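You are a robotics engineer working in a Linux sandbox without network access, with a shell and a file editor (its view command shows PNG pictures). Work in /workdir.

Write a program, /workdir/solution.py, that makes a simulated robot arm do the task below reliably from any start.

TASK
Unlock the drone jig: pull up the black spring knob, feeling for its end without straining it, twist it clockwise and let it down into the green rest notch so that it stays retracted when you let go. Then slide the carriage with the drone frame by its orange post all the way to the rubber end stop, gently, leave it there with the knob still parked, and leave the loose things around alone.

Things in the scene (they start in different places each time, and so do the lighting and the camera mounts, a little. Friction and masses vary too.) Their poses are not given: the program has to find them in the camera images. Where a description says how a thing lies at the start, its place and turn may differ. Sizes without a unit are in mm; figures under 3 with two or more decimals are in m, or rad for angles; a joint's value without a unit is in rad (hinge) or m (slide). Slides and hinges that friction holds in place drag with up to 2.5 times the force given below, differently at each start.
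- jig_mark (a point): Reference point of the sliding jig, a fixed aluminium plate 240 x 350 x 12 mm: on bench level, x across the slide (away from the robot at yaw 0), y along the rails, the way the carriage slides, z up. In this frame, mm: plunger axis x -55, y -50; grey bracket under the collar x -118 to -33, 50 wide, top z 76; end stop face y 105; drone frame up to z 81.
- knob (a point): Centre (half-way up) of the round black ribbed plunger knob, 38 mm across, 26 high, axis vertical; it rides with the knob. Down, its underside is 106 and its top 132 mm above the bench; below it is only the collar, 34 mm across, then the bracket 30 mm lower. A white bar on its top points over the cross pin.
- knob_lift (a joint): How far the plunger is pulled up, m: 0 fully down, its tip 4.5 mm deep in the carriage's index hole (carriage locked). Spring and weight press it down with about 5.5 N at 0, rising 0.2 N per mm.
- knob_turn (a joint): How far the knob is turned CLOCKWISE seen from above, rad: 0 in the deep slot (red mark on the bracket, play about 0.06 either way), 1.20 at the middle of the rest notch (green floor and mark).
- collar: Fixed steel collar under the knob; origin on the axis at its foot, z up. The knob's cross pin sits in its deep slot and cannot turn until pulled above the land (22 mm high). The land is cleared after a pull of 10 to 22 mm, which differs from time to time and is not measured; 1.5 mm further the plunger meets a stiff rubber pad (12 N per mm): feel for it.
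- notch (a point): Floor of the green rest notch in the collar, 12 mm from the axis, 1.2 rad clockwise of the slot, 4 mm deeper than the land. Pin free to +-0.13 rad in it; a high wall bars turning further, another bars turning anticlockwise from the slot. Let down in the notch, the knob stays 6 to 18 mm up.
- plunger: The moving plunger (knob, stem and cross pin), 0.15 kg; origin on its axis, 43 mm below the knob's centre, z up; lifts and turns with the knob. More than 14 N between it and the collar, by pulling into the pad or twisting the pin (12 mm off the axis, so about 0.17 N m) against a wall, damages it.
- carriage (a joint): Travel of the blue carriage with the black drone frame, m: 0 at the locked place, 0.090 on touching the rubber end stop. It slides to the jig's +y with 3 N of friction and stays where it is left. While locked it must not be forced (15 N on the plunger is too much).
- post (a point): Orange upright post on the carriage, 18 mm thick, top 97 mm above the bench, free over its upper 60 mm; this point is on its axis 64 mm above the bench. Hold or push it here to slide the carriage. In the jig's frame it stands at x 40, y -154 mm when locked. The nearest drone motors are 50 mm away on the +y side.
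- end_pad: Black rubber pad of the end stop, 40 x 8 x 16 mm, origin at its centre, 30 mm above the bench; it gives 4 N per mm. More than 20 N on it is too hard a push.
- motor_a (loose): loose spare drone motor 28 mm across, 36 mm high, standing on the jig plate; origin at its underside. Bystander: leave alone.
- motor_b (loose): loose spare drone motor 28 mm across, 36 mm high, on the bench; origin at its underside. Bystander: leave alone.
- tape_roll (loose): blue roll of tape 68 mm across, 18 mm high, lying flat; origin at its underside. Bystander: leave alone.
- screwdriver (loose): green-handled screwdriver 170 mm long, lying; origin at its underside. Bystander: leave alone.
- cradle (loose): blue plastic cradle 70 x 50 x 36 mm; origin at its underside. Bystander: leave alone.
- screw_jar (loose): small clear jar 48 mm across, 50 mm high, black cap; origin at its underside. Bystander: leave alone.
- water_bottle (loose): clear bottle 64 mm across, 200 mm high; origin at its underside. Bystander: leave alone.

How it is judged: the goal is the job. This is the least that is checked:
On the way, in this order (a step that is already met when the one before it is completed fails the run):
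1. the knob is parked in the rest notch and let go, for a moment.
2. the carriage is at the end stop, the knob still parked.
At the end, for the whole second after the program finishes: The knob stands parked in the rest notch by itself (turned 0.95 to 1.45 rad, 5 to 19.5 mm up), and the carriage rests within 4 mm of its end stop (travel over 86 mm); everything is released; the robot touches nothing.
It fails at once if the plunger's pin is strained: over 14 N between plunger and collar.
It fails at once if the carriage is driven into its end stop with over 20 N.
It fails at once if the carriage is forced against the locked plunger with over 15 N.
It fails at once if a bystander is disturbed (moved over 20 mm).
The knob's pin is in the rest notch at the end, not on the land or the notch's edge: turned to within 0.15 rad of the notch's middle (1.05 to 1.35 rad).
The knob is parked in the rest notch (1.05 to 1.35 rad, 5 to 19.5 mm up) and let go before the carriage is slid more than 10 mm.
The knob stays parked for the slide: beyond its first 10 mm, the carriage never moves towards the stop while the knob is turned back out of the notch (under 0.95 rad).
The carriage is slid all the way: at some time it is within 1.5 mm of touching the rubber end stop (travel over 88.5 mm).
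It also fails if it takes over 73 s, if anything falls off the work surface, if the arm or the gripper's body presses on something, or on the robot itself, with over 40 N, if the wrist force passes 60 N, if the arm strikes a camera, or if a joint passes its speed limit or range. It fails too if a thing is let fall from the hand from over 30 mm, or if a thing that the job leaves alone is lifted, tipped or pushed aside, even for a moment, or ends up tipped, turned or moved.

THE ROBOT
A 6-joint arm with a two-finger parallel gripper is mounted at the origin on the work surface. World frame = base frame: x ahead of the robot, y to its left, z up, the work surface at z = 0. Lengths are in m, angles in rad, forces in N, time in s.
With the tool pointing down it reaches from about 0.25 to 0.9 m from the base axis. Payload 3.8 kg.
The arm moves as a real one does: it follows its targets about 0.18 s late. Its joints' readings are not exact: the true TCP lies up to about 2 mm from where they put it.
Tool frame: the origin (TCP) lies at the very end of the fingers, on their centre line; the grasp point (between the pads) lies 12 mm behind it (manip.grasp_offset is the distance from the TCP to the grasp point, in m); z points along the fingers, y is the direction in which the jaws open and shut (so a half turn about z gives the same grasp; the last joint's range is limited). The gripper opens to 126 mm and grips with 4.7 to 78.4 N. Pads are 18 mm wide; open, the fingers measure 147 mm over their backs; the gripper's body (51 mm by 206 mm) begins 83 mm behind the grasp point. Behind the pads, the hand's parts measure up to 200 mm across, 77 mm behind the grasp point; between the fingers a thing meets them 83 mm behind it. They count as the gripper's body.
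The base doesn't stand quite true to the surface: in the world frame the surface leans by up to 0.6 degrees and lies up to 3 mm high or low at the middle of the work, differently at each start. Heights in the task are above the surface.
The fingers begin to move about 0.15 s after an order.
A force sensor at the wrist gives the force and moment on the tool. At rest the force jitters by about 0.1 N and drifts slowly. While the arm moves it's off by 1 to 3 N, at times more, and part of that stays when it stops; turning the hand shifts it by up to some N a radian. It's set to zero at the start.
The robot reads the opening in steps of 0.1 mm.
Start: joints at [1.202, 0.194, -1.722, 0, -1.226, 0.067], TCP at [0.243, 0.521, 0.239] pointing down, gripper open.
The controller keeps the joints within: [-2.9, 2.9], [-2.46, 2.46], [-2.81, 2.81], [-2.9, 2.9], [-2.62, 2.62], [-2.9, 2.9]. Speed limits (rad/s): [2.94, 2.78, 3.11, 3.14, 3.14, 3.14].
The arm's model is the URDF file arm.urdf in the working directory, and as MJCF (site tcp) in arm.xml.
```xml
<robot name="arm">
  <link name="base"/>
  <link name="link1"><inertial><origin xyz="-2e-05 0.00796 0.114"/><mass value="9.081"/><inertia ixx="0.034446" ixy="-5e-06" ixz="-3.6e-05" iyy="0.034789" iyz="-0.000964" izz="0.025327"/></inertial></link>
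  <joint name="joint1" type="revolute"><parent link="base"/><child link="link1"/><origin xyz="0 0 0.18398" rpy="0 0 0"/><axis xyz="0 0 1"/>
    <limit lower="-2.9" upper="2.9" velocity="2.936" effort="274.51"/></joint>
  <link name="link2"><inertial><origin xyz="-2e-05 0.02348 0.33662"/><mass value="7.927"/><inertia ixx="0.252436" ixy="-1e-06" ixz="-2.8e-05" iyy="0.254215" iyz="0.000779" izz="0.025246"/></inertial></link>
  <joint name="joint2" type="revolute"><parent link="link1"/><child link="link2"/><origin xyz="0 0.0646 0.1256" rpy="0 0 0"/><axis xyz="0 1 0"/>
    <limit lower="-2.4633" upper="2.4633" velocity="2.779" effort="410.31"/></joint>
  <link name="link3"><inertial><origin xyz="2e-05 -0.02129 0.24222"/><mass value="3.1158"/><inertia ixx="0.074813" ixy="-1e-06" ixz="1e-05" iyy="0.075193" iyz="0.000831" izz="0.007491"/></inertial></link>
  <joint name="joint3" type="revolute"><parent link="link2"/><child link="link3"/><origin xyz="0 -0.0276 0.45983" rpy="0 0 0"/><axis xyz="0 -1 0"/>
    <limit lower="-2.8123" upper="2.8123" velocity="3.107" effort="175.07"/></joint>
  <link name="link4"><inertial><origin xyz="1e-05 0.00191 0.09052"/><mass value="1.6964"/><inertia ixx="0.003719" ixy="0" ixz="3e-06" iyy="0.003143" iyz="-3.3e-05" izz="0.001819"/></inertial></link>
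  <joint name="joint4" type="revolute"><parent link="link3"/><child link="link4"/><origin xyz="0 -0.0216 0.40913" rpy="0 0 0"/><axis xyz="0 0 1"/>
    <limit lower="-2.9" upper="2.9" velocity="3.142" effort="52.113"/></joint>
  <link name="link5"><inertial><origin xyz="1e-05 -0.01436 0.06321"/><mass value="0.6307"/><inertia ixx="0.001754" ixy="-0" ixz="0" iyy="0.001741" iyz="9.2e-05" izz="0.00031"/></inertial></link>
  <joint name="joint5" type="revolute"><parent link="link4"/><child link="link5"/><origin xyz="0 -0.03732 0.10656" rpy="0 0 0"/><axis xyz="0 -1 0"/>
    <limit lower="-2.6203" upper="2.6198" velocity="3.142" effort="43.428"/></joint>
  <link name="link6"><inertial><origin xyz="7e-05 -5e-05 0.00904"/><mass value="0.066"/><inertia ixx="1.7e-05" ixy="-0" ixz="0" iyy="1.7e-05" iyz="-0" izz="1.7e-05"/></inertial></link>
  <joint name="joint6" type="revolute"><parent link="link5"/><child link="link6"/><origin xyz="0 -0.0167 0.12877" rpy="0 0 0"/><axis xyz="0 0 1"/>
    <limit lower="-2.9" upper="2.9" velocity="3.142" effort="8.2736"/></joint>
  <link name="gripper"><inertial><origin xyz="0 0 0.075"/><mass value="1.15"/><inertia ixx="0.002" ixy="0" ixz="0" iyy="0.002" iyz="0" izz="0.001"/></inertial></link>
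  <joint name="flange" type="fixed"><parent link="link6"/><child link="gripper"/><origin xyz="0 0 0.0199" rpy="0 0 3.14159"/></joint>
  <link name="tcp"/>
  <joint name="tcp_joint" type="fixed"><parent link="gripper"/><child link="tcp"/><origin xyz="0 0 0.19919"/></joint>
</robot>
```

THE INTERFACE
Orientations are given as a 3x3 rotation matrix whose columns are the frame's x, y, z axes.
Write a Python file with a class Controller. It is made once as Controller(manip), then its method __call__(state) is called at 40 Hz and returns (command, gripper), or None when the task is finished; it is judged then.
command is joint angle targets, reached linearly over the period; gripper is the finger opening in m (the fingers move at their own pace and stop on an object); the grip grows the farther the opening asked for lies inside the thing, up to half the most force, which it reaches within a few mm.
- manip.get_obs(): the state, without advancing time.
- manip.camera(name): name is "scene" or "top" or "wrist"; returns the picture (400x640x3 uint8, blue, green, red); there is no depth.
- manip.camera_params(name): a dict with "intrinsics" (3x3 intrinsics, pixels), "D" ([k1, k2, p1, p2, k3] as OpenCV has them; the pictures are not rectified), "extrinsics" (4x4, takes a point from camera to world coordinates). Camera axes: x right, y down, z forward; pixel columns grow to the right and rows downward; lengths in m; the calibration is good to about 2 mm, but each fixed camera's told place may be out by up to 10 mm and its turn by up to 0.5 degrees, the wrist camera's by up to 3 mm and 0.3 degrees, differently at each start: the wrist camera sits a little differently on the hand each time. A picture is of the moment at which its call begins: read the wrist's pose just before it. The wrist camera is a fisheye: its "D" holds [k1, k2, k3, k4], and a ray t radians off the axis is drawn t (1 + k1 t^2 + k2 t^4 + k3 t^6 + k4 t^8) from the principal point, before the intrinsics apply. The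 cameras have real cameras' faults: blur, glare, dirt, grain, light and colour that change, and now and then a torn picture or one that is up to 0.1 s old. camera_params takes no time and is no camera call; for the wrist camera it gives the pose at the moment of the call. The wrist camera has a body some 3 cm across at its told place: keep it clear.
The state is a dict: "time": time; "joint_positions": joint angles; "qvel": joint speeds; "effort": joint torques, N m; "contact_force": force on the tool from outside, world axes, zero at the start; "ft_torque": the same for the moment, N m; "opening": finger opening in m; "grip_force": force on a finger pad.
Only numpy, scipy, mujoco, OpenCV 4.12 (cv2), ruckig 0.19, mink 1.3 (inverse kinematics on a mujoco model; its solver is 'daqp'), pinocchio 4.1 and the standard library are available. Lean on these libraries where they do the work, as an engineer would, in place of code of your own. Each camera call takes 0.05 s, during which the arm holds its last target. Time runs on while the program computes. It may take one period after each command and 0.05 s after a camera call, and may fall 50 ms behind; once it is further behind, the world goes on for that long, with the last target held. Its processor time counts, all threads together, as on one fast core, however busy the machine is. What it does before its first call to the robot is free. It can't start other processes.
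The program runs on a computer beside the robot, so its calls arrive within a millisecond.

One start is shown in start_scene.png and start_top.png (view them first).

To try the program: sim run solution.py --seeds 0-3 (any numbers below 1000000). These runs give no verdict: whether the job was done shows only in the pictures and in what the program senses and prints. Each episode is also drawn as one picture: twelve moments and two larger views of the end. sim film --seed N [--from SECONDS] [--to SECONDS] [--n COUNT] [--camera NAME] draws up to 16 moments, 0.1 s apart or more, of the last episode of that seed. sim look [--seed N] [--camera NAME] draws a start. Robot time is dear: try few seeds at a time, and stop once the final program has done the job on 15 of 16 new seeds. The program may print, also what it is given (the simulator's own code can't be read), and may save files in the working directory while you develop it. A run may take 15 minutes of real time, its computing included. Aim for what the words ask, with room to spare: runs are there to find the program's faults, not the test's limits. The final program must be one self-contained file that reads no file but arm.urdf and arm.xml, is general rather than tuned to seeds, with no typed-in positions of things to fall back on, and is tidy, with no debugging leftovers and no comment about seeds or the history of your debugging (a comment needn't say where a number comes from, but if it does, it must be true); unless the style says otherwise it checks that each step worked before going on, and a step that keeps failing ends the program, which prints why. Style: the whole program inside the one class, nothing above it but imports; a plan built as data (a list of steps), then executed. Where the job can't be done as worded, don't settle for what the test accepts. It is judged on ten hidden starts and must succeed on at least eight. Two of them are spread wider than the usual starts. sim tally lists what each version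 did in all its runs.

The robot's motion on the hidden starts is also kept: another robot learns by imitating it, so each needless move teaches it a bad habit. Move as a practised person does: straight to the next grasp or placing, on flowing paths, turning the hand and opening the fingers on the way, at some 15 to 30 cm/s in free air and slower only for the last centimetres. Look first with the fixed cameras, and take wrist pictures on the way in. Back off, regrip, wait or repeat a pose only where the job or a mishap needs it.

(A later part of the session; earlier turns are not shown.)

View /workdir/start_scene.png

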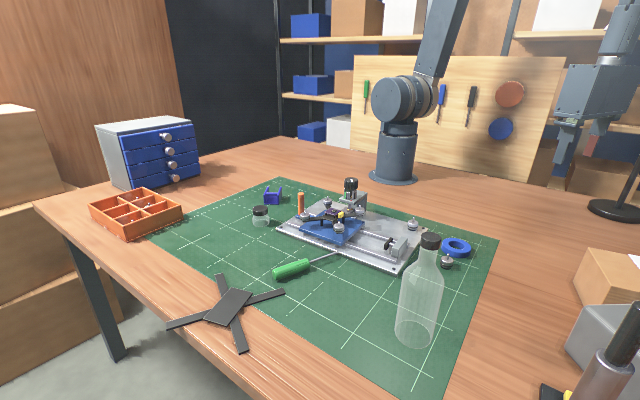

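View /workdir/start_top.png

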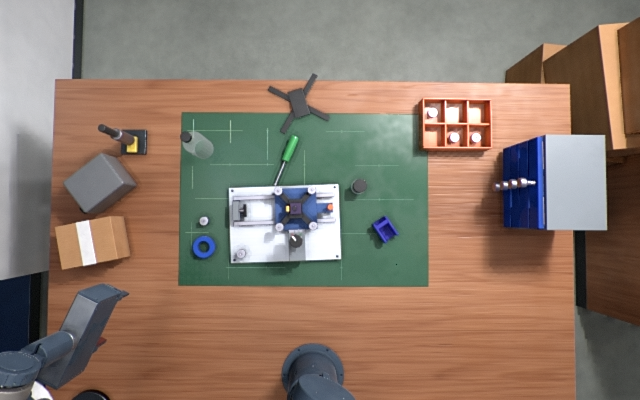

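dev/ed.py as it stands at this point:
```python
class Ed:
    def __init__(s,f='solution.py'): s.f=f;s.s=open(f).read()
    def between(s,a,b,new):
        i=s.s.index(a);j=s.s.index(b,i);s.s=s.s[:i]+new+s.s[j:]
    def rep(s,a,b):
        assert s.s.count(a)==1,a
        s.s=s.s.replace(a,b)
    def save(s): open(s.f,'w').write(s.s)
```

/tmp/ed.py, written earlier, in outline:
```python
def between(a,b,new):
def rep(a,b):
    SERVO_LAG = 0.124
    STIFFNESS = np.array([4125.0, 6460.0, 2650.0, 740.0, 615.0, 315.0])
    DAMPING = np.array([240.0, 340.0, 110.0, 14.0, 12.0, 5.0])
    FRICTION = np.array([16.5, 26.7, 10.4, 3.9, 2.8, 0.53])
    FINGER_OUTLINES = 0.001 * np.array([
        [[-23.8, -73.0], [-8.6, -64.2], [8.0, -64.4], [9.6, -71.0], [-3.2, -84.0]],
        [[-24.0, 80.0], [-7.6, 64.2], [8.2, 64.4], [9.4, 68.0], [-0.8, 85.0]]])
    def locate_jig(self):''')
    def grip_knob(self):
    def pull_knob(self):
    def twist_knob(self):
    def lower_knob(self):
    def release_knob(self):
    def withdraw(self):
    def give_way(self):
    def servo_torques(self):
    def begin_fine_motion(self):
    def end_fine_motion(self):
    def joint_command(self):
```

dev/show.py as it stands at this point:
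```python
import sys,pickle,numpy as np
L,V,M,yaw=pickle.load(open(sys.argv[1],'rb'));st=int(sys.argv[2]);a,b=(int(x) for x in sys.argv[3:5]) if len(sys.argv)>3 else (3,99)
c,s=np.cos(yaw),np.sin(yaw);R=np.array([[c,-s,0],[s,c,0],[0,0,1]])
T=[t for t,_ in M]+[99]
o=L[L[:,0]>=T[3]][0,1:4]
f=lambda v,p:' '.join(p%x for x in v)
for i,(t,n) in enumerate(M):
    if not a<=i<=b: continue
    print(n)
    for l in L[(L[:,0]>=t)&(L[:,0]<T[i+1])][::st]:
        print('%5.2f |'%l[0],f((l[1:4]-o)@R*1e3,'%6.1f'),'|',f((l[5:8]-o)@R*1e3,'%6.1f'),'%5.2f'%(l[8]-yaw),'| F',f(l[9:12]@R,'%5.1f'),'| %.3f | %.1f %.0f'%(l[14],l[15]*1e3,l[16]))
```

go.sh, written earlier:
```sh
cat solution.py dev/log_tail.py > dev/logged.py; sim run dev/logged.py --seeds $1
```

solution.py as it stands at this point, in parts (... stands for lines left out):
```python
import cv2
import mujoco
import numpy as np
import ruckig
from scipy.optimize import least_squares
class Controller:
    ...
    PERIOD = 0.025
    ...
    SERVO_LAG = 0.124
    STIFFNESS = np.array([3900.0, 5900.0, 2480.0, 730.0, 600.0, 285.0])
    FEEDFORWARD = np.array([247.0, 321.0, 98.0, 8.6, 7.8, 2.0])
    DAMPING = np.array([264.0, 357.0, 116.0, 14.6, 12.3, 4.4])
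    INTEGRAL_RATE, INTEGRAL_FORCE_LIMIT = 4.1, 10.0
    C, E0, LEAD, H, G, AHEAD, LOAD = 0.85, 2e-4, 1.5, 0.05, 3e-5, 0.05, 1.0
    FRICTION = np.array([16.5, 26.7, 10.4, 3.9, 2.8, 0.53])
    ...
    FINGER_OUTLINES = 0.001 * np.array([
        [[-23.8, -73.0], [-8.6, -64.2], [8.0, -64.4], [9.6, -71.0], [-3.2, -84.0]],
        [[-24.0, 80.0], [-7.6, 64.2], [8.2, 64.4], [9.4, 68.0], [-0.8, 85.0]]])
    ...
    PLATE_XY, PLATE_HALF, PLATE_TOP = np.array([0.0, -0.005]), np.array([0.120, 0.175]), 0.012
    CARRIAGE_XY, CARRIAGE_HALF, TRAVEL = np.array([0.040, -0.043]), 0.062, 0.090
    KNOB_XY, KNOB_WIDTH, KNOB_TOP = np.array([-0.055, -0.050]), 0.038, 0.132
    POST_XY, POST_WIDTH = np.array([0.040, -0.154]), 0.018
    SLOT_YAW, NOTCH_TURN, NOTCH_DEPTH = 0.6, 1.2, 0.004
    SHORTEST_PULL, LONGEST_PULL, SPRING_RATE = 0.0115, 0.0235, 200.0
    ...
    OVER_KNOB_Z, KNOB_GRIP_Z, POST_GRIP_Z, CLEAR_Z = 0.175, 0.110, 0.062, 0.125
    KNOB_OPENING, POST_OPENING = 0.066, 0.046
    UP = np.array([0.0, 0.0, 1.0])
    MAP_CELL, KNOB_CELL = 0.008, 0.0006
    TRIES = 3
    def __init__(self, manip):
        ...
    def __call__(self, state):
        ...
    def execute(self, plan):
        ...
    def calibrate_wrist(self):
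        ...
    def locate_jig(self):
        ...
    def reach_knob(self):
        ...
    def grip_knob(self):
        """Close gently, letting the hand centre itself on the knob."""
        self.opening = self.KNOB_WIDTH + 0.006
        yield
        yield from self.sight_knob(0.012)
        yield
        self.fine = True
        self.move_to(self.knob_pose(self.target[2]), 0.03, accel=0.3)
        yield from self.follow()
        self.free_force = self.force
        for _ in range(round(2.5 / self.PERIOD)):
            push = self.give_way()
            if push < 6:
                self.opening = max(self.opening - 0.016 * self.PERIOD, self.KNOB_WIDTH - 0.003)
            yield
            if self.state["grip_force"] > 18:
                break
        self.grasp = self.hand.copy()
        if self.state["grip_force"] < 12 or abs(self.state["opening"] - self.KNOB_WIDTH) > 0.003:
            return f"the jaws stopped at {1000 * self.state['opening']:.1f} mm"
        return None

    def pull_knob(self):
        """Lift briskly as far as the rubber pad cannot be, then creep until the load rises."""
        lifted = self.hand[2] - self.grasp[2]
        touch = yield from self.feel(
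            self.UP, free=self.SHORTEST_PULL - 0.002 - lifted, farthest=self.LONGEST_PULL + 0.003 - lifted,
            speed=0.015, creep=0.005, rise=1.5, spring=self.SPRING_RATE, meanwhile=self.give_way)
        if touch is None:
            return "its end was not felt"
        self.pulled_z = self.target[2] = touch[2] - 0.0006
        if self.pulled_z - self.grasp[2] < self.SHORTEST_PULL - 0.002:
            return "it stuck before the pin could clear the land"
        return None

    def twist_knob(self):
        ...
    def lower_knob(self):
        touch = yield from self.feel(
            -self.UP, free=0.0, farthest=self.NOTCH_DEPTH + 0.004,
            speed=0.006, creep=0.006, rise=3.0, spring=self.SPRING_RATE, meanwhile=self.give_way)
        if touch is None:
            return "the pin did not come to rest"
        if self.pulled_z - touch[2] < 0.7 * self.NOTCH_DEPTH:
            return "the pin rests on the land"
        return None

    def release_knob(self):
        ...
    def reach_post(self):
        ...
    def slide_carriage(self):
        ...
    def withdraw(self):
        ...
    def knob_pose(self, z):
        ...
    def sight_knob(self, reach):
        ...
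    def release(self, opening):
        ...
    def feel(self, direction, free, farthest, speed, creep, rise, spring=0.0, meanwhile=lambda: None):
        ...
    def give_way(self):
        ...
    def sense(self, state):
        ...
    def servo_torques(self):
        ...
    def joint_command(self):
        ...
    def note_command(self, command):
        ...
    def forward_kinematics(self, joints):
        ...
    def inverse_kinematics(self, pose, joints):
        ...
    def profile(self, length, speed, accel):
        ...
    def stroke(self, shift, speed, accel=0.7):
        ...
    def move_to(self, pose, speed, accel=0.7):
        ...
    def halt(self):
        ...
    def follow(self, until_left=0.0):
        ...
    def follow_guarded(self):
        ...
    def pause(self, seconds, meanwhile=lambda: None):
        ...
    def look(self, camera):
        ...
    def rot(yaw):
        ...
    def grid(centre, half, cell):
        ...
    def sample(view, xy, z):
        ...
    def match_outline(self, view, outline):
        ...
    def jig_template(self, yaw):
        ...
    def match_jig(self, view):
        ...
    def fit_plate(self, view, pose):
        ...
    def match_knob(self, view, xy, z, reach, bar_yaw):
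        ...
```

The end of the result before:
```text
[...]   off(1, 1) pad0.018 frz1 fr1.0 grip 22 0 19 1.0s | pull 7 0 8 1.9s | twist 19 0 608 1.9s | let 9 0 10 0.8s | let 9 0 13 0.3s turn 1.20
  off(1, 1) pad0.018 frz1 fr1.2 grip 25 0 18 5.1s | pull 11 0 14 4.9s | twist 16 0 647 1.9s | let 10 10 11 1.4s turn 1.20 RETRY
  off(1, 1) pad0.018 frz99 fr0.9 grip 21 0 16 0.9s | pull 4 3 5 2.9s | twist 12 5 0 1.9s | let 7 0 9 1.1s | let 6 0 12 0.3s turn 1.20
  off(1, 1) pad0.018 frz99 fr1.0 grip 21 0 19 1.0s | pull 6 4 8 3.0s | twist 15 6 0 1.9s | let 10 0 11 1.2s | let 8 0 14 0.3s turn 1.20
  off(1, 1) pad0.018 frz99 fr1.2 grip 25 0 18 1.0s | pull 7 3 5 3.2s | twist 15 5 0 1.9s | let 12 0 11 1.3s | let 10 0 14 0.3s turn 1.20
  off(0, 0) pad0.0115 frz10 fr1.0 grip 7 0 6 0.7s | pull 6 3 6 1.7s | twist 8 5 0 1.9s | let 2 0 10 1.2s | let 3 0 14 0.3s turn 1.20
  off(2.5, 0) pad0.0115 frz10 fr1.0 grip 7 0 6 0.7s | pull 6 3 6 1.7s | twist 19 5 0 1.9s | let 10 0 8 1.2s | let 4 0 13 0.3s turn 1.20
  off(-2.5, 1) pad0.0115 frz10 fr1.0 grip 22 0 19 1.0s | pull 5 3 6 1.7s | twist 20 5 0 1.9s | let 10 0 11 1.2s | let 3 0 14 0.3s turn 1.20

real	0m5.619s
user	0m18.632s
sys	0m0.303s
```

```bash
cd /workdir; cat > /tmp/ed3.py <<'E'
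import sys;sys.path.insert(0,'dev')
from ed import Ed
e=Ed()
e.rep("creep=0.005, rise=1.5","creep=0.005, rise=2.5")
e.rep("speed=0.006, creep=0.006, rise=3.0","speed=0.005, creep=0.005, rise=2.5")
e.rep("""        if self.pulled_z - touch[2] <""","""        self.target[2] = touch[2] + 0.0002
        if self.pulled_z - touch[2] <""")
e.rep("""            if push < 6:
                self.opening = max(self.opening - 0.016 * self.PERIOD""","""            if push < 8:
                self.opening = max(self.opening - 0.010 * self.PERIOD""")
e.rep("self.opening = self.KNOB_WIDTH + 0.006","self.opening = self.KNOB_WIDTH + 0.005")
e.save()
E
python /tmp/ed3.py; sh dev/go.sh 0; python dev/show.py data/run_48515.pkl 3
```

```text
seed 0: ran (18.47 s, 0.05 s of it while the program computed)
  peaks (forces smoothed over 0.04 s; joint_speed as a share of its limit): {'wrist_N': 15.35, 'joint_speed': 0.29}
  printed:
    knob t=2.05 z=0.183 [3.  0.6] turn -0.040 score 0.86 yaw -0.537
    knob t=3.35 z=0.111 [-0.6 -1.2] turn -0.080 score 0.96 yaw -0.534
    knob t=11.40 z=0.124 [ 0.  -0.6] turn 1.200 score 0.92 yaw -0.530
    stop at 1.0306062628406831
    Done: the knob is parked and the carriage is at its end stop.
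    data/run_48515.pkl [0.0, 0.0, 0.0, 3.3, 4.5, 7.8, 9.8, 11.1, 11.4, 13.5, 16.1]
seed 0 drawn, picture: /workdir/pics/film_9_0.png
1 run
grip the knob
 3.33 |    0.0    0.0    0.0 |   -0.1   -0.2    0.7  1.20 | F   1.3   0.1  -0.2 | -0.006 | 66.1 0
 3.45 |    0.0   -0.0    0.0 |    0.1    0.2    0.4  1.20 | F   1.1   0.1   0.0 | -0.000 | 66.1 0
 3.52 |    0.0   -0.5    0.0 |    0.2    0.2    0.4  1.20 | F   1.1   0.2  -0.1 | -0.002 | 61.1 0
 3.60 |    0.1   -1.2    0.0 |    0.2    0.2    0.4  1.20 | F   0.6   0.3  -0.1 | -0.002 | 48.3 0
 3.67 |    0.1   -1.3    0.0 |    0.4   -0.3    0.5  1.20 | F   1.1   0.2   0.1 | -0.002 | 44.0 0
 3.75 |    0.1   -1.1    0.0 |    0.1   -1.1    0.1  1.20 | F   0.8   0.1  -0.6 | -0.010 | 43.2 0
 3.83 |   -0.1   -1.1    0.0 |   -0.1   -1.1   -0.2  1.20 | F   0.8  -0.0  -0.9 | -0.006 | 43.0 0
 3.90 |   -0.0   -1.1    0.0 |   -0.0   -1.1   -0.1  1.20 | F   1.2  -0.2  -0.7 | -0.010 | 42.8 0
 3.98 |   -0.0   -1.1    0.0 |   -0.0   -1.1    0.3  1.20 | F   1.7   0.9   0.4 | -0.007 | 42.0 0
 4.05 |   -0.2   -1.4    0.0 |   -0.2   -1.4   -0.3  1.20 | F   1.0   0.2  -0.4 | -0.007 | 41.3 0
 4.12 |   -0.2   -1.4    0.0 |   -0.2   -1.4   -0.1  1.20 | F   0.8  -0.4  -0.8 | -0.010 | 40.6 0
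 4.20 |   -0.1   -1.2    0.0 |   -0.1   -1.2    0.5  1.20 | F   1.1   0.6   0.4 | -0.008 | 39.9 0
 4.28 |   -0.3   -1.5    0.0 |   -0.3   -1.5   -0.2  1.20 | F   1.1   0.1  -0.2 | -0.009 | 39.2 0
 4.35 |   -0.3   -1.5    0.0 |   -0.3   -1.5   -0.3  1.20 | F   0.5   0.7  -1.3 | -0.009 | 38.3 1
 4.42 |   -0.6   -1.5    0.0 |   -0.5   -1.6    0.2  1.20 | F  -2.7   5.1  -5.6 | -0.006 | 37.8 12
pull the knob up
 4.45 |   -0.6   -1.5    0.0 |   -0.5   -1.6    0.1  1.20 | F  -2.7   5.0  -5.7 | -0.008 | 37.6 20
 4.53 |   -0.5   -1.5    0.4 |   -0.5   -1.5   -0.1  1.20 | F  -1.4  -2.3  11.0 | -0.020 | 37.3 39
 4.60 |   -0.5   -1.5    1.0 |   -0.5   -1.5    0.1  1.20 | F   0.5  -1.0  -5.9 | 0.000 | 37.3 39
 4.67 |   -0.5   -1.5    2.1 |   -0.5   -1.5    0.7  1.20 | F   0.0   1.0  -5.4 | -0.013 | 37.3 39
 4.75 |   -0.5   -1.6    3.2 |   -0.5   -1.6    0.8  1.20 | F   1.4   2.2  -5.8 | -0.009 | 37.3 39
 4.83 |   -0.5   -1.5    4.3 |   -0.5   -1.6    1.3  1.20 | F   2.5   3.9  -6.5 | -0.014 | 37.3 39
 4.90 |   -0.5   -1.5    5.4 |   -0.5   -1.6    2.4  1.20 | F   2.9   4.1  -6.3 | -0.020 | 37.3 39
 4.97 |   -0.5   -1.5    6.6 |   -0.5   -1.6    3.6  1.20 | F   2.7   3.3  -6.9 | -0.010 | 37.3 39
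 5.05 |   -0.5   -1.6    7.6 |   -0.5   -1.6    4.8  1.20 | F   2.6   2.7  -6.8 | -0.008 | 37.3 39
 5.12 |   -0.5   -1.6    8.4 |   -0.5   -1.6    6.0  1.20 | F   2.4   2.3  -7.2 | -0.009 | 37.3 39
 5.20 |   -0.5   -1.6    9.1 |   -0.5   -1.6    7.1  1.20 | F   2.8   2.1  -7.3 | -0.015 | 37.3 39
 5.28 |   -0.5   -1.6    9.5 |   -0.5   -1.6    7.9  1.20 | F   3.0   2.2  -7.3 | -0.013 | 37.3 39
 5.35 |   -0.5   -1.6    9.9 |   -0.5   -1.6    8.4  1.20 | F   3.0   2.5  -7.3 | -0.006 | 37.3 39
 5.42 |   -0.5   -1.6   10.3 |   -0.5   -1.6    8.8  1.20 | F   3.1   2.3  -7.6 | -0.008 | 37.3 39
 5.50 |   -0.5   -1.6   10.7 |   -0.5   -1.6    9.1  1.20 | F   3.1   2.2  -7.8 | -0.012 | 37.3 39
 5.58 |   -0.5   -1.6   11.0 |   -0.5   -1.6    9.4  1.20 | F   3.3   2.4  -7.9 | -0.010 | 37.3 39
 5.65 |   -0.5   -1.6   11.4 |   -0.5   -1.6    9.8  1.20 | F   3.1   2.3  -7.7 | -0.012 | 37.3 39
 5.72 |   -0.5   -1.6   11.8 |   -0.5   -1.6   10.2  1.20 | F   3.6   2.2  -7.7 | -0.020 | 37.3 39
 5.80 |   -0.5   -1.6   12.2 |   -0.5   -1.6   10.6  1.20 | F   3.5   2.3  -8.0 | -0.012 | 37.3 39
 5.88 |   -0.5   -1.6   12.5 |   -0.5   -1.6   10.9  1.20 | F   3.6   2.2  -8.0 | -0.015 | 37.3 39
 5.95 |   -0.5   -1.6   12.9 |   -0.5   -1.6   11.3  1.20 | F   3.8   2.3  -8.1 | -0.013 | 37.3 39
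 6.03 |   -0.5   -1.6   13.3 |   -0.5   -1.6   11.7  1.20 | F   3.6   2.4  -8.1 | -0.012 | 37.3 39
 6.10 |   -0.5   -1.6   13.7 |   -0.5   -1.6   12.1  1.20 | F   3.6   2.5  -8.2 | -0.010 | 37.3 39
 6.17 |   -0.5   -1.6   14.0 |   -0.5   -1.6   12.4  1.20 | F   3.8   2.3  -8.3 | -0.021 | 37.3 39
 6.25 |   -0.5   -1.6   14.4 |   -0.5   -1.6   12.8  1.20 | F   3.8   2.2  -8.5 | -0.005 | 37.3 39
 6.33 |   -0.5   -1.6   14.8 |   -0.5   -1.6   13.1  1.20 | F   4.0   2.1  -8.4 | -0.010 | 37.3 39
 6.40 |   -0.5   -1.6   15.2 |   -0.5   -1.6   13.5  1.20 | F   4.0   2.1  -8.6 | -0.014 | 37.3 39
 6.47 |   -0.5   -1.6   15.5 |   -0.5   -1.6   13.9  1.20 | F   3.9   2.3  -8.5 | -0.010 | 37.3 39
 6.55 |   -0.5   -1.6   15.9 |   -0.5   -1.6   14.2  1.20 | F   4.1   2.0  -8.7 | -0.011 | 37.3 39
 6.62 |   -0.5   -1.6   16.3 |   -0.5   -1.6   14.6  1.20 | F   4.0   2.0  -8.6 | -0.007 | 37.3 39
 6.70 |   -0.5   -1.6   16.7 |   -0.5   -1.6   15.0  1.20 | F   4.3   2.3  -8.8 | -0.011 | 37.3 39
 6.78 |   -0.5   -1.6   17.0 |   -0.5   -1.6   15.3  1.20 | F   4.3   2.0  -8.9 | -0.012 | 37.3 39
 6.85 |   -0.5   -1.6   17.4 |   -0.5   -1.6   15.7  1.20 | F   4.4   2.2  -8.9 | -0.012 | 37.3 39
 6.92 |   -0.5   -1.6   17.8 |   -0.5   -1.6   16.1  1.20 | F   4.1   2.2  -9.0 | -0.013 | 37.3 39
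 7.00 |   -0.5   -1.6   18.2 |   -0.5   -1.6   16.5  1.20 | F   4.2   2.1  -9.1 | -0.000 | 37.3 39
 7.08 |   -0.5   -1.6   18.5 |   -0.5   -1.6   16.8  1.20 | F   4.4   2.0  -9.2 | -0.004 | 37.3 39
 7.15 |   -0.5   -1.6   18.9 |   -0.5   -1.6   17.2  1.20 | F   4.4   1.9  -9.2 | -0.009 | 37.3 39
 7.22 |   -0.4   -1.6   19.3 |   -0.5   -1.6   17.5  1.20 | F   4.6   2.1  -9.3 | -0.011 | 37.3 39
 7.30 |   -0.4   -1.6   19.7 |   -0.5   -1.6   17.9  1.20 | F   4.8   2.0  -9.5 | -0.006 | 37.3 39
 7.38 |   -0.4   -1.6   20.0 |   -0.5   -1.6   18.3  1.20 | F   5.0   2.0  -9.6 | -0.011 | 37.3 39
 7.45 |   -0.4   -1.6   20.4 |   -0.5   -1.6   18.7  1.20 | F   5.1   1.8  -9.6 | -0.008 | 37.3 39
 7.53 |   -0.4   -1.6   20.8 |   -0.5   -1.6   19.0  1.20 | F   5.2   2.0  -9.8 | -0.007 | 37.3 39
 7.60 |   -0.4   -1.6   21.2 |   -0.5   -1.6   19.4  1.20 | F   5.2   1.9  -9.8 | -0.015 | 37.3 39
 7.67 |   -0.4   -1.6   21.5 |   -0.5   -1.6   19.7  1.20 | F   5.1   2.0  -9.9 | -0.011 | 37.3 39
 7.75 |   -0.4   -1.6   21.9 |   -0.5   -1.6   20.1  1.20 | F   5.2   2.0 -10.0 | -0.013 | 37.3 39
 7.83 |   -0.4   -1.6   22.3 |   -0.5   -1.6   20.4  1.20 | F   5.8   2.4 -12.8 | -0.008 | 37.3 39
twist the knob
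 7.85 |   -0.4   -1.6   19.9 |   -0.5   -1.6   20.5  1.20 | F   6.0   2.5 -13.6 | -0.000 | 37.3 39
 7.92 |   -0.4   -1.6   19.9 |   -0.5   -1.6   20.6  1.20 | F   6.2   2.8 -14.8 | -0.009 | 37.3 39
 8.00 |   -0.5   -1.6   19.9 |   -0.5   -1.6   19.7  1.20 | F   3.6  -0.0  -9.2 | 0.007 | 37.3 39
 8.07 |   -0.4   -1.6   19.9 |   -0.5   -1.6   18.9  1.20 | F   4.5   1.8  -9.2 | 0.012 | 37.3 39
 8.15 |   -0.5   -1.6   19.9 |   -0.5   -1.5   19.8  1.19 | F   1.9  -1.8 -10.0 | 0.008 | 37.3 39
 8.22 |   -0.5   -1.6   19.9 |   -0.5   -1.6   19.8  1.17 | F   3.8   1.5  -7.8 | 0.020 | 37.3 39
 8.30 |   -0.4   -1.5   19.9 |   -0.6   -1.7   19.1  1.14 | F   7.6   6.9 -10.3 | 0.011 | 37.3 39
 8.38 |   -0.5   -1.6   19.9 |   -0.5   -1.6   19.8  1.10 | F   3.4   2.5  -9.6 | 0.016 | 37.3 39
 8.45 |   -0.5   -1.6   19.9 |   -0.5   -1.6   20.0  1.06 | F   1.5   2.2  -8.9 | 0.013 | 37.3 39
 8.53 |   -0.6   -1.5   19.9 |   -0.6   -1.7   19.4  1.00 | F   2.9   6.8  -9.9 | 0.011 | 37.3 39
 8.60 |   -0.6   -1.5   19.9 |   -0.6   -1.6   19.7  0.94 | F   1.5   5.5  -9.9 | 0.006 | 37.3 39
 8.68 |   -0.6   -1.5   19.9 |   -0.6   -1.6   20.0  0.87 | F  -0.6   4.7 -10.1 | 0.004 | 37.3 39
 8.75 |   -0.7   -1.4   19.9 |   -0.6   -1.6   19.4  0.80 | F   0.3   9.3  -9.1 | 0.001 | 37.3 39
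 8.82 |   -0.7   -1.4   19.9 |   -0.7   -1.6   19.5  0.74 | F  -1.0   9.9 -11.0 | 0.002 | 37.3 39
 8.90 |   -0.7   -1.4   19.9 |   -0.7   -1.4   20.1  0.67 | F   2.9   0.3  -9.0 | 0.005 | 37.3 39
 8.97 |   -0.7   -1.3   19.9 |   -0.8   -1.5   19.4  0.60 | F   4.0   6.3  -9.2 | 0.001 | 37.3 39
 9.05 |   -0.8   -1.3   19.9 |   -0.8   -1.5   19.3  0.54 | F   2.0   8.9 -10.4 | 0.004 | 37.3 39
 9.12 |   -0.7   -1.3   19.9 |   -0.9   -1.2   20.1  0.47 | F   9.2  -4.2  -8.6 | 0.017 | 37.3 39
 9.20 |   -0.8   -1.2   19.9 |   -0.8   -1.4   19.7  0.40 | F   0.8   7.0  -9.4 | -0.004 | 37.3 39
 9.28 |   -0.8   -1.2   19.9 |   -0.9   -1.4   19.2  0.33 | F   4.7   9.5  -8.6 | -0.004 | 37.3 39
 9.35 |   -0.7   -1.2   19.9 |   -1.0   -1.1   19.8  0.27 | F  11.6  -2.5  -9.9 | 0.003 | 37.3 39
 9.43 |   -0.8   -1.1   19.9 |   -0.7   -1.2   20.0  0.20 | F  -2.4   6.2  -7.8 | -0.012 | 37.3 39
 9.50 |   -0.8   -1.0   19.9 |   -0.9   -1.3   19.1  0.14 | F   4.1   9.6 -10.3 | -0.017 | 37.3 39
 9.57 |   -0.7   -1.1   19.9 |   -1.0   -1.0   19.6  0.09 | F  13.3  -4.5  -9.5 | 0.000 | 37.3 39
 9.65 |   -0.8   -1.1   19.9 |   -0.8   -1.1   20.0  0.05 | F   1.9   1.2  -9.5 | -0.024 | 37.3 39
 9.72 |   -0.8   -1.0   19.9 |   -0.8   -1.2   19.3  0.01 | F   3.3   8.9  -9.7 | -0.029 | 37.3 39
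let the knob down
 9.80 |   -0.7   -1.0   19.9 |   -1.1   -1.0   19.4 -0.01 | F  15.6  -2.5 -10.2 | -0.003 | 37.3 39
 9.88 |   -0.8   -1.0   19.7 |   -0.8   -1.0   20.0 -0.02 | F   2.5   0.2  -8.5 | -0.025 | 37.3 39
 9.95 |   -0.8   -1.0   19.5 |   -0.8   -1.2   19.3 -0.03 | F   3.5   8.9  -9.5 | -0.026 | 37.3 39
10.03 |   -0.7   -1.0   19.2 |   -1.1   -1.0   19.1 -0.03 | F  15.8  -2.6  -9.8 | -0.037 | 37.3 39
10.10 |   -0.8   -1.0   18.8 |   -0.9   -1.0   19.7 -0.03 | F   5.9  -1.6  -9.0 | -0.018 | 37.3 39
10.18 |   -0.8   -1.0   18.4 |   -0.8   -1.0   19.0 -0.03 | F   0.1   0.2  -8.6 | -0.029 | 37.3 39
10.25 |   -0.7   -1.1   18.1 |   -1.1   -0.9   17.7 -0.03 | F  13.5  -7.0 -10.1 | -0.042 | 37.3 39
10.32 |   -0.8   -1.1   17.7 |   -0.9   -0.9   18.3 -0.03 | F   4.8  -7.2  -9.0 | -0.017 | 37.3 39
10.40 |   -0.8   -1.0   17.3 |   -0.7   -1.1   18.3 -0.03 | F  -4.1   2.5  -8.0 | -0.056 | 37.3 39
10.47 |   -0.7   -1.1   16.9 |   -1.0   -0.9   16.9 -0.03 | F  13.0  -4.8  -9.4 | -0.041 | 37.3 39
10.55 |   -0.8   -1.0   16.6 |   -0.9   -1.0   17.0 -0.03 | F   7.0  -2.5  -9.5 | -0.005 | 37.3 39
10.62 |   -0.8   -1.0   16.2 |   -0.8   -1.1   17.0 -0.03 | F   0.5   3.2  -8.0 | -0.034 | 37.3 39
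10.70 |   -0.7   -1.1   15.8 |   -1.1   -0.9   15.8 -0.03 | F  13.7  -5.3  -8.7 | -0.048 | 37.3 39
10.78 |   -0.8   -1.0   15.4 |   -0.9   -1.0   15.8 -0.03 | F   7.0  -2.2  -9.1 | -0.011 | 37.3 39
10.85 |   -0.8   -1.0   15.1 |   -0.8   -1.1   15.8 -0.03 | F   0.5   3.4  -7.6 | -0.037 | 37.3 39
10.93 |   -0.7   -1.1   14.7 |   -1.1   -0.9   14.7 -0.03 | F  13.0  -5.6  -8.8 | -0.043 | 37.3 39
11.00 |   -0.8   -1.0   14.3 |   -1.0   -1.0   14.6 -0.03 | F   8.3   0.1  -9.2 | -0.014 | 37.3 39
11.07 |   -0.8   -1.0   13.9 |   -0.8   -1.1   14.7 -0.03 | F   1.2   3.6  -7.6 | -0.032 | 37.3 39
let go of the knob
11.12 |   -0.8   -1.0   14.4 |   -0.9   -1.0   14.2 -0.03 | F   5.9  -2.9   4.1 | -0.059 | 37.3 39
11.20 |   -0.8   -1.0   14.4 |   -1.0   -0.9   14.0 -0.03 | F   7.1  -4.7   4.5 | -0.059 | 37.3 39
11.28 |   -0.8   -1.0   14.4 |   -0.7   -1.1   14.7 -0.03 | F  -3.5   2.4  -7.9 | -0.034 | 37.3 39
11.35 |   -0.8   -1.0   14.4 |   -0.6   -0.8   14.7 -0.03 | F   3.9  -1.8   0.3 | -0.043 | 46.5 0
reach the post
11.40 |   -0.8   -1.0   14.4 |   -1.3   -0.6   14.1 -0.03 | F   3.2  -1.9  -0.7 | -0.028 | 56.3 0
11.53 |    0.1   -1.0   14.4 |    0.2   -1.4   15.4 -0.03 | F   3.9  -2.9  -0.1 | -0.036 | 65.4 0
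11.60 |    3.8   -1.0   14.4 |    0.5   -1.5   15.8 -0.03 | F   3.5  -2.2  -0.3 | -0.037 | 65.9 0
11.68 |   11.4   -1.0   14.4 |    0.5   -1.5   15.8 -0.03 | F   3.7  -2.2  -0.1 | -0.036 | 65.9 0
11.75 |   22.7   -1.1   14.4 |    1.4   -1.5   15.6 -0.03 | F   3.1  -2.4   0.1 | -0.036 | 65.9 0
11.82 |   36.8   -2.7   14.4 |    6.4   -1.1   15.4 -0.03 | F   2.3  -2.5   0.1 | -0.038 | 66.1 0
11.90 |   51.5   -7.7   14.4 |   16.1   -0.2   15.4 -0.03 | F   3.4  -1.9  -0.2 | -0.040 | 66.1 0
11.97 |   66.0  -16.5   14.5 |   29.0   -0.8   15.3 -0.03 | F   3.7  -2.0  -0.2 | -0.047 | 66.1 0
12.05 |   78.5  -28.8   14.6 |   43.4   -3.9   15.0 -0.03 | F   3.5  -1.1  -0.6 | -0.038 | 66.1 0
12.12 |   87.3  -43.2   14.6 |   57.7  -10.5   14.7 -0.02 | F   4.4  -1.4  -0.2 | -0.040 | 66.1 0
12.20 |   92.3  -57.9   14.7 |   71.0  -20.5   14.5 -0.02 | F   4.4  -1.7   0.7 | -0.031 | 66.1 0
12.28 |   94.0  -72.5   14.8 |   82.0  -33.0   14.4 -0.02 | F   3.5  -1.5  -0.0 | -0.042 | 66.1 0
12.35 |   94.1  -85.8   14.9 |   91.1  -45.8   14.2 -0.02 | F   4.8  -1.0  -0.3 | -0.036 | 66.1 0
12.43 |   94.1  -95.8   14.9 |   95.6  -60.1   13.8 -0.01 | F   4.0  -1.6  -0.2 | -0.039 | 66.1 0
12.50 |   94.1 -102.0   14.0 |   96.7  -74.6   13.6 -0.01 | F   3.5  -1.9  -0.3 | -0.039 | 66.1 0
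12.57 |   94.1 -104.6   11.2 |   96.5  -86.8   13.6 -0.01 | F   3.7  -2.0   0.0 | -0.039 | 64.4 0
12.65 |   94.1 -105.0    6.3 |   95.5  -96.1   13.4 -0.01 | F   3.9  -2.4   0.3 | -0.038 | 52.6 0
12.72 |   94.1 -105.0   -0.7 |   95.0 -101.2   12.0 -0.00 | F   3.6  -2.6   0.5 | -0.036 | 47.3 0
12.80 |   94.1 -105.0   -9.2 |   95.1 -103.0    9.2 -0.00 | F   3.3  -2.2  -0.1 | -0.039 | 46.3 0
12.88 |   94.1 -105.0  -18.0 |   95.8 -103.0    5.8 -0.00 | F   3.5  -2.1   0.9 | -0.033 | 46.0 0
12.95 |   94.1 -105.0  -26.7 |   96.0 -102.9   -0.9 -0.00 | F   3.4  -1.8   0.8 | -0.044 | 46.0 0
13.03 |   94.1 -105.0  -34.8 |   95.6 -103.6  -10.1  0.00 | F   4.1  -2.4   0.2 | -0.034 | 46.0 0
13.10 |   94.1 -105.0  -41.2 |   94.7 -104.2  -20.2  0.00 | F   3.5  -1.5  -0.5 | -0.032 | 46.0 0
13.18 |   94.1 -105.0  -45.4 |   94.0 -104.8  -29.5  0.00 | F   3.6  -1.9  -0.0 | -0.038 | 46.0 0
13.25 |   94.1 -105.0  -47.5 |   93.5 -105.1  -37.2  0.00 | F   3.5  -1.9  -0.6 | -0.037 | 46.0 0
13.32 |   94.1 -105.0  -48.0 |   93.4 -105.3  -42.7  0.00 | F   3.8  -2.2  -0.5 | -0.038 | 46.0 0
13.40 |   94.1 -105.0  -48.0 |   93.4 -105.2  -45.9  0.00 | F   3.4  -2.0  -0.4 | -0.038 | 46.0 0
slide the carriage
13.47 |   94.1 -104.8  -48.0 |   93.8 -105.2  -47.2  0.00 | F   3.3  -2.1  -0.2 | -0.035 | 46.0 0
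13.55 |   94.1 -103.0  -48.0 |   94.3 -105.1  -47.5  0.00 | F   3.4  -1.9  -0.1 | -0.040 | 46.0 0
13.62 |   94.1  -99.4  -48.0 |   94.5 -105.0  -47.5  0.00 | F   3.6  -2.0  -0.1 | -0.042 | 46.0 0
13.70 |   94.1  -94.0  -48.0 |   94.4 -105.1  -47.8 -0.00 | F   3.7  -2.0   0.1 | -0.027 | 46.0 0
13.78 |   94.1  -88.0  -48.0 |   93.5 -105.0  -49.1 -0.00 | F   3.7  -2.7   0.3 | -0.039 | 46.0 0
13.85 |   94.1  -82.0  -48.0 |   92.7 -101.9  -50.1 -0.01 | F   3.1  -2.8  -0.1 | -0.031 | 46.0 0
13.93 |   94.1  -76.0  -48.0 |   93.5  -95.3  -49.9 -0.00 | F   3.6  -2.9  -0.1 | -0.034 | 46.0 0
14.00 |   94.1  -70.0  -48.0 |   94.4  -87.8  -49.3 -0.00 | F  -0.0  -6.4  -2.4 | -0.106 | 46.0 3
14.07 |   94.1  -64.0  -48.0 |   94.4  -81.2  -49.3 -0.00 | F   2.3  -8.1   1.6 | -0.075 | 46.0 3
14.15 |   94.1  -58.0  -48.0 |   94.4  -74.9  -49.3 -0.00 | F   2.0  -8.0   1.4 | -0.069 | 46.0 3
14.22 |   94.1  -52.0  -48.0 |   94.4  -68.9  -49.2 -0.00 | F   2.2  -8.1   1.5 | -0.066 | 46.0 3
14.30 |   94.1  -46.0  -48.0 |   94.4  -62.9  -49.2 -0.00 | F   2.2  -8.3   2.2 | -0.065 | 46.0 3
14.38 |   94.1  -40.0  -48.0 |   94.4  -56.9  -49.2 -0.00 | F   2.3  -8.8   2.8 | -0.074 | 46.0 3
14.45 |   94.1  -34.0  -48.0 |   94.4  -50.9  -49.2 -0.00 | F   1.8  -8.5   2.8 | -0.075 | 46.0 3
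14.53 |   94.1  -28.0  -48.0 |   94.4  -44.9  -49.2 -0.00 | F   1.7  -8.3   3.7 | -0.080 | 46.0 3
14.60 |   94.1  -22.1  -48.0 |   94.4  -38.9  -49.1 -0.00 | F   1.6  -8.3   3.9 | -0.086 | 46.0 3
14.68 |   94.1  -16.9  -48.0 |   94.4  -32.9  -49.1 -0.00 | F   1.4  -8.3   4.1 | -0.090 | 46.0 3
14.75 |   94.1  -12.7  -48.0 |   94.4  -27.0  -49.1 -0.00 | F   1.6  -8.5   4.1 | -0.094 | 46.0 3
14.82 |   94.1   -9.5  -48.0 |   94.5  -21.4  -49.1 -0.00 | F   1.3  -8.1   4.0 | -0.092 | 46.0 3
14.90 |   94.1   -7.2  -48.0 |   94.5  -16.6  -49.1  0.00 | F   1.6  -8.1   3.6 | -0.077 | 46.0 3
14.97 |   94.1   -5.8  -48.0 |   94.6  -12.6  -49.1  0.00 | F   1.5  -7.6   3.8 | -0.085 | 46.0 3
15.05 |   94.1   -5.3  -48.0 |   94.6   -9.6  -49.1  0.00 | F   2.0  -7.8   3.8 | -0.077 | 46.0 3
15.12 |   94.1   -4.8  -48.0 |   94.6   -7.6  -49.2  0.00 | F   1.6  -7.3   3.7 | -0.073 | 46.0 3
15.20 |   94.1   -4.2  -48.0 |   94.6   -6.4  -49.1  0.00 | F   2.1  -7.6   3.7 | -0.068 | 46.0 3
15.28 |   94.1   -3.7  -48.0 |   94.6   -5.6  -49.1  0.00 | F   2.4  -7.4   3.4 | -0.068 | 46.0 3
15.35 |   94.1   -3.2  -48.0 |   94.6   -5.1  -49.1  0.00 | F   2.5  -7.6   3.2 | -0.064 | 46.0 3
15.43 |   94.1   -2.7  -48.0 |   94.6   -4.6  -49.1  0.00 | F   2.5  -7.4   3.2 | -0.069 | 46.0 3
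15.50 |   94.1   -2.1  -48.0 |   94.6   -4.0  -49.1  0.00 | F   2.4  -7.6   3.1 | -0.068 | 46.0 3
15.57 |   94.1   -1.6  -48.0 |   94.6   -3.5  -49.1  0.00 | F   2.4  -7.7   3.3 | -0.066 | 46.0 3
15.65 |   94.1   -1.1  -48.0 |   94.6   -3.0  -49.1  0.00 | F   2.7  -7.4   3.0 | -0.070 | 46.0 3
15.72 |   94.1   -0.6  -48.0 |   94.6   -2.5  -49.1  0.00 | F   2.5  -7.2   3.3 | -0.073 | 46.0 3
15.80 |   94.1   -0.0  -48.0 |   94.6   -1.9  -49.1  0.00 | F   2.2  -7.2   3.1 | -0.065 | 46.0 3
15.88 |   94.1    0.5  -48.0 |   94.6   -1.4  -49.1  0.00 | F   2.2  -7.3   3.4 | -0.060 | 46.0 3
15.95 |   94.1    1.0  -48.0 |   94.6   -0.9  -49.1  0.00 | F   2.1  -7.1   3.4 | -0.071 | 46.0 3
16.02 |   94.1    1.5  -48.0 |   94.6   -0.4  -49.1  0.00 | F   3.2  -8.8   3.9 | -0.052 | 46.0 3
16.10 |   94.1    2.1  -48.0 |   94.5   -0.1  -49.1  0.00 | F   3.9  -9.9   4.4 | -0.025 | 46.0 4
withdraw
16.12 |   94.1    0.0  -48.0 |   94.5    0.0  -49.1 -0.00 | F   4.0 -10.4   4.4 | -0.019 | 46.0 4
16.20 |   94.1    0.0  -48.0 |   94.5    0.4  -49.1 -0.00 | F   4.2 -11.3   4.9 | -0.018 | 46.0 5
16.27 |   94.1    0.0  -47.6 |   94.5    0.4  -49.1 -0.00 | F   4.0 -11.1   5.1 | -0.023 | 46.0 5
16.35 |   94.1    0.0  -45.0 |   94.6    0.5  -49.1 -0.00 | F   3.5  -2.5  -0.3 | -0.038 | 55.2 0
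16.43 |   94.1    0.0  -38.7 |   94.6    0.5  -49.1 -0.00 | F   3.4  -2.2  -0.1 | -0.037 | 63.8 0
16.50 |   94.1    0.0  -28.7 |   93.7   -0.4  -49.0 -0.00 | F   3.7  -1.8  -0.8 | -0.038 | 65.5 0
16.57 |   94.1    0.0  -16.5 |   92.5   -1.7  -46.0 -0.00 | F   3.4  -2.3  -1.3 | -0.041 | 65.9 0
16.65 |   94.1    0.0   -4.3 |   92.4   -1.8  -37.9 -0.00 | F   3.6  -2.1  -0.9 | -0.038 | 65.9 0
16.73 |   94.1    0.0    5.7 |   93.2   -0.9  -25.8 -0.00 | F   3.3  -1.4  -0.6 | -0.037 | 66.1 0
16.80 |   94.1    0.0   12.0 |   94.3    0.2  -12.3 -0.00 | F   3.8  -1.6   0.4 | -0.041 | 66.1 0
16.88 |   94.1    0.0   14.6 |   95.1    1.1   -0.1 -0.00 | F   4.1  -1.9   0.9 | -0.044 | 66.1 0
16.95 |   94.1    0.0   15.0 |   95.5    1.5    8.7  0.00 | F   3.9  -2.3   0.7 | -0.039 | 66.1 0
17.02 |   94.1    0.0   15.0 |   95.4    1.3   13.3  0.00 | F   3.6  -1.9   1.1 | -0.041 | 66.1 0
17.10 |   94.1    0.0   15.0 |   94.8    0.7   14.7  0.00 | F   3.8  -1.6   0.5 | -0.040 | 66.1 0
17.18 |   94.1    0.0   15.0 |   94.3    0.2   14.7  0.00 | F   3.6  -1.9   0.0 | -0.043 | 66.1 0
```

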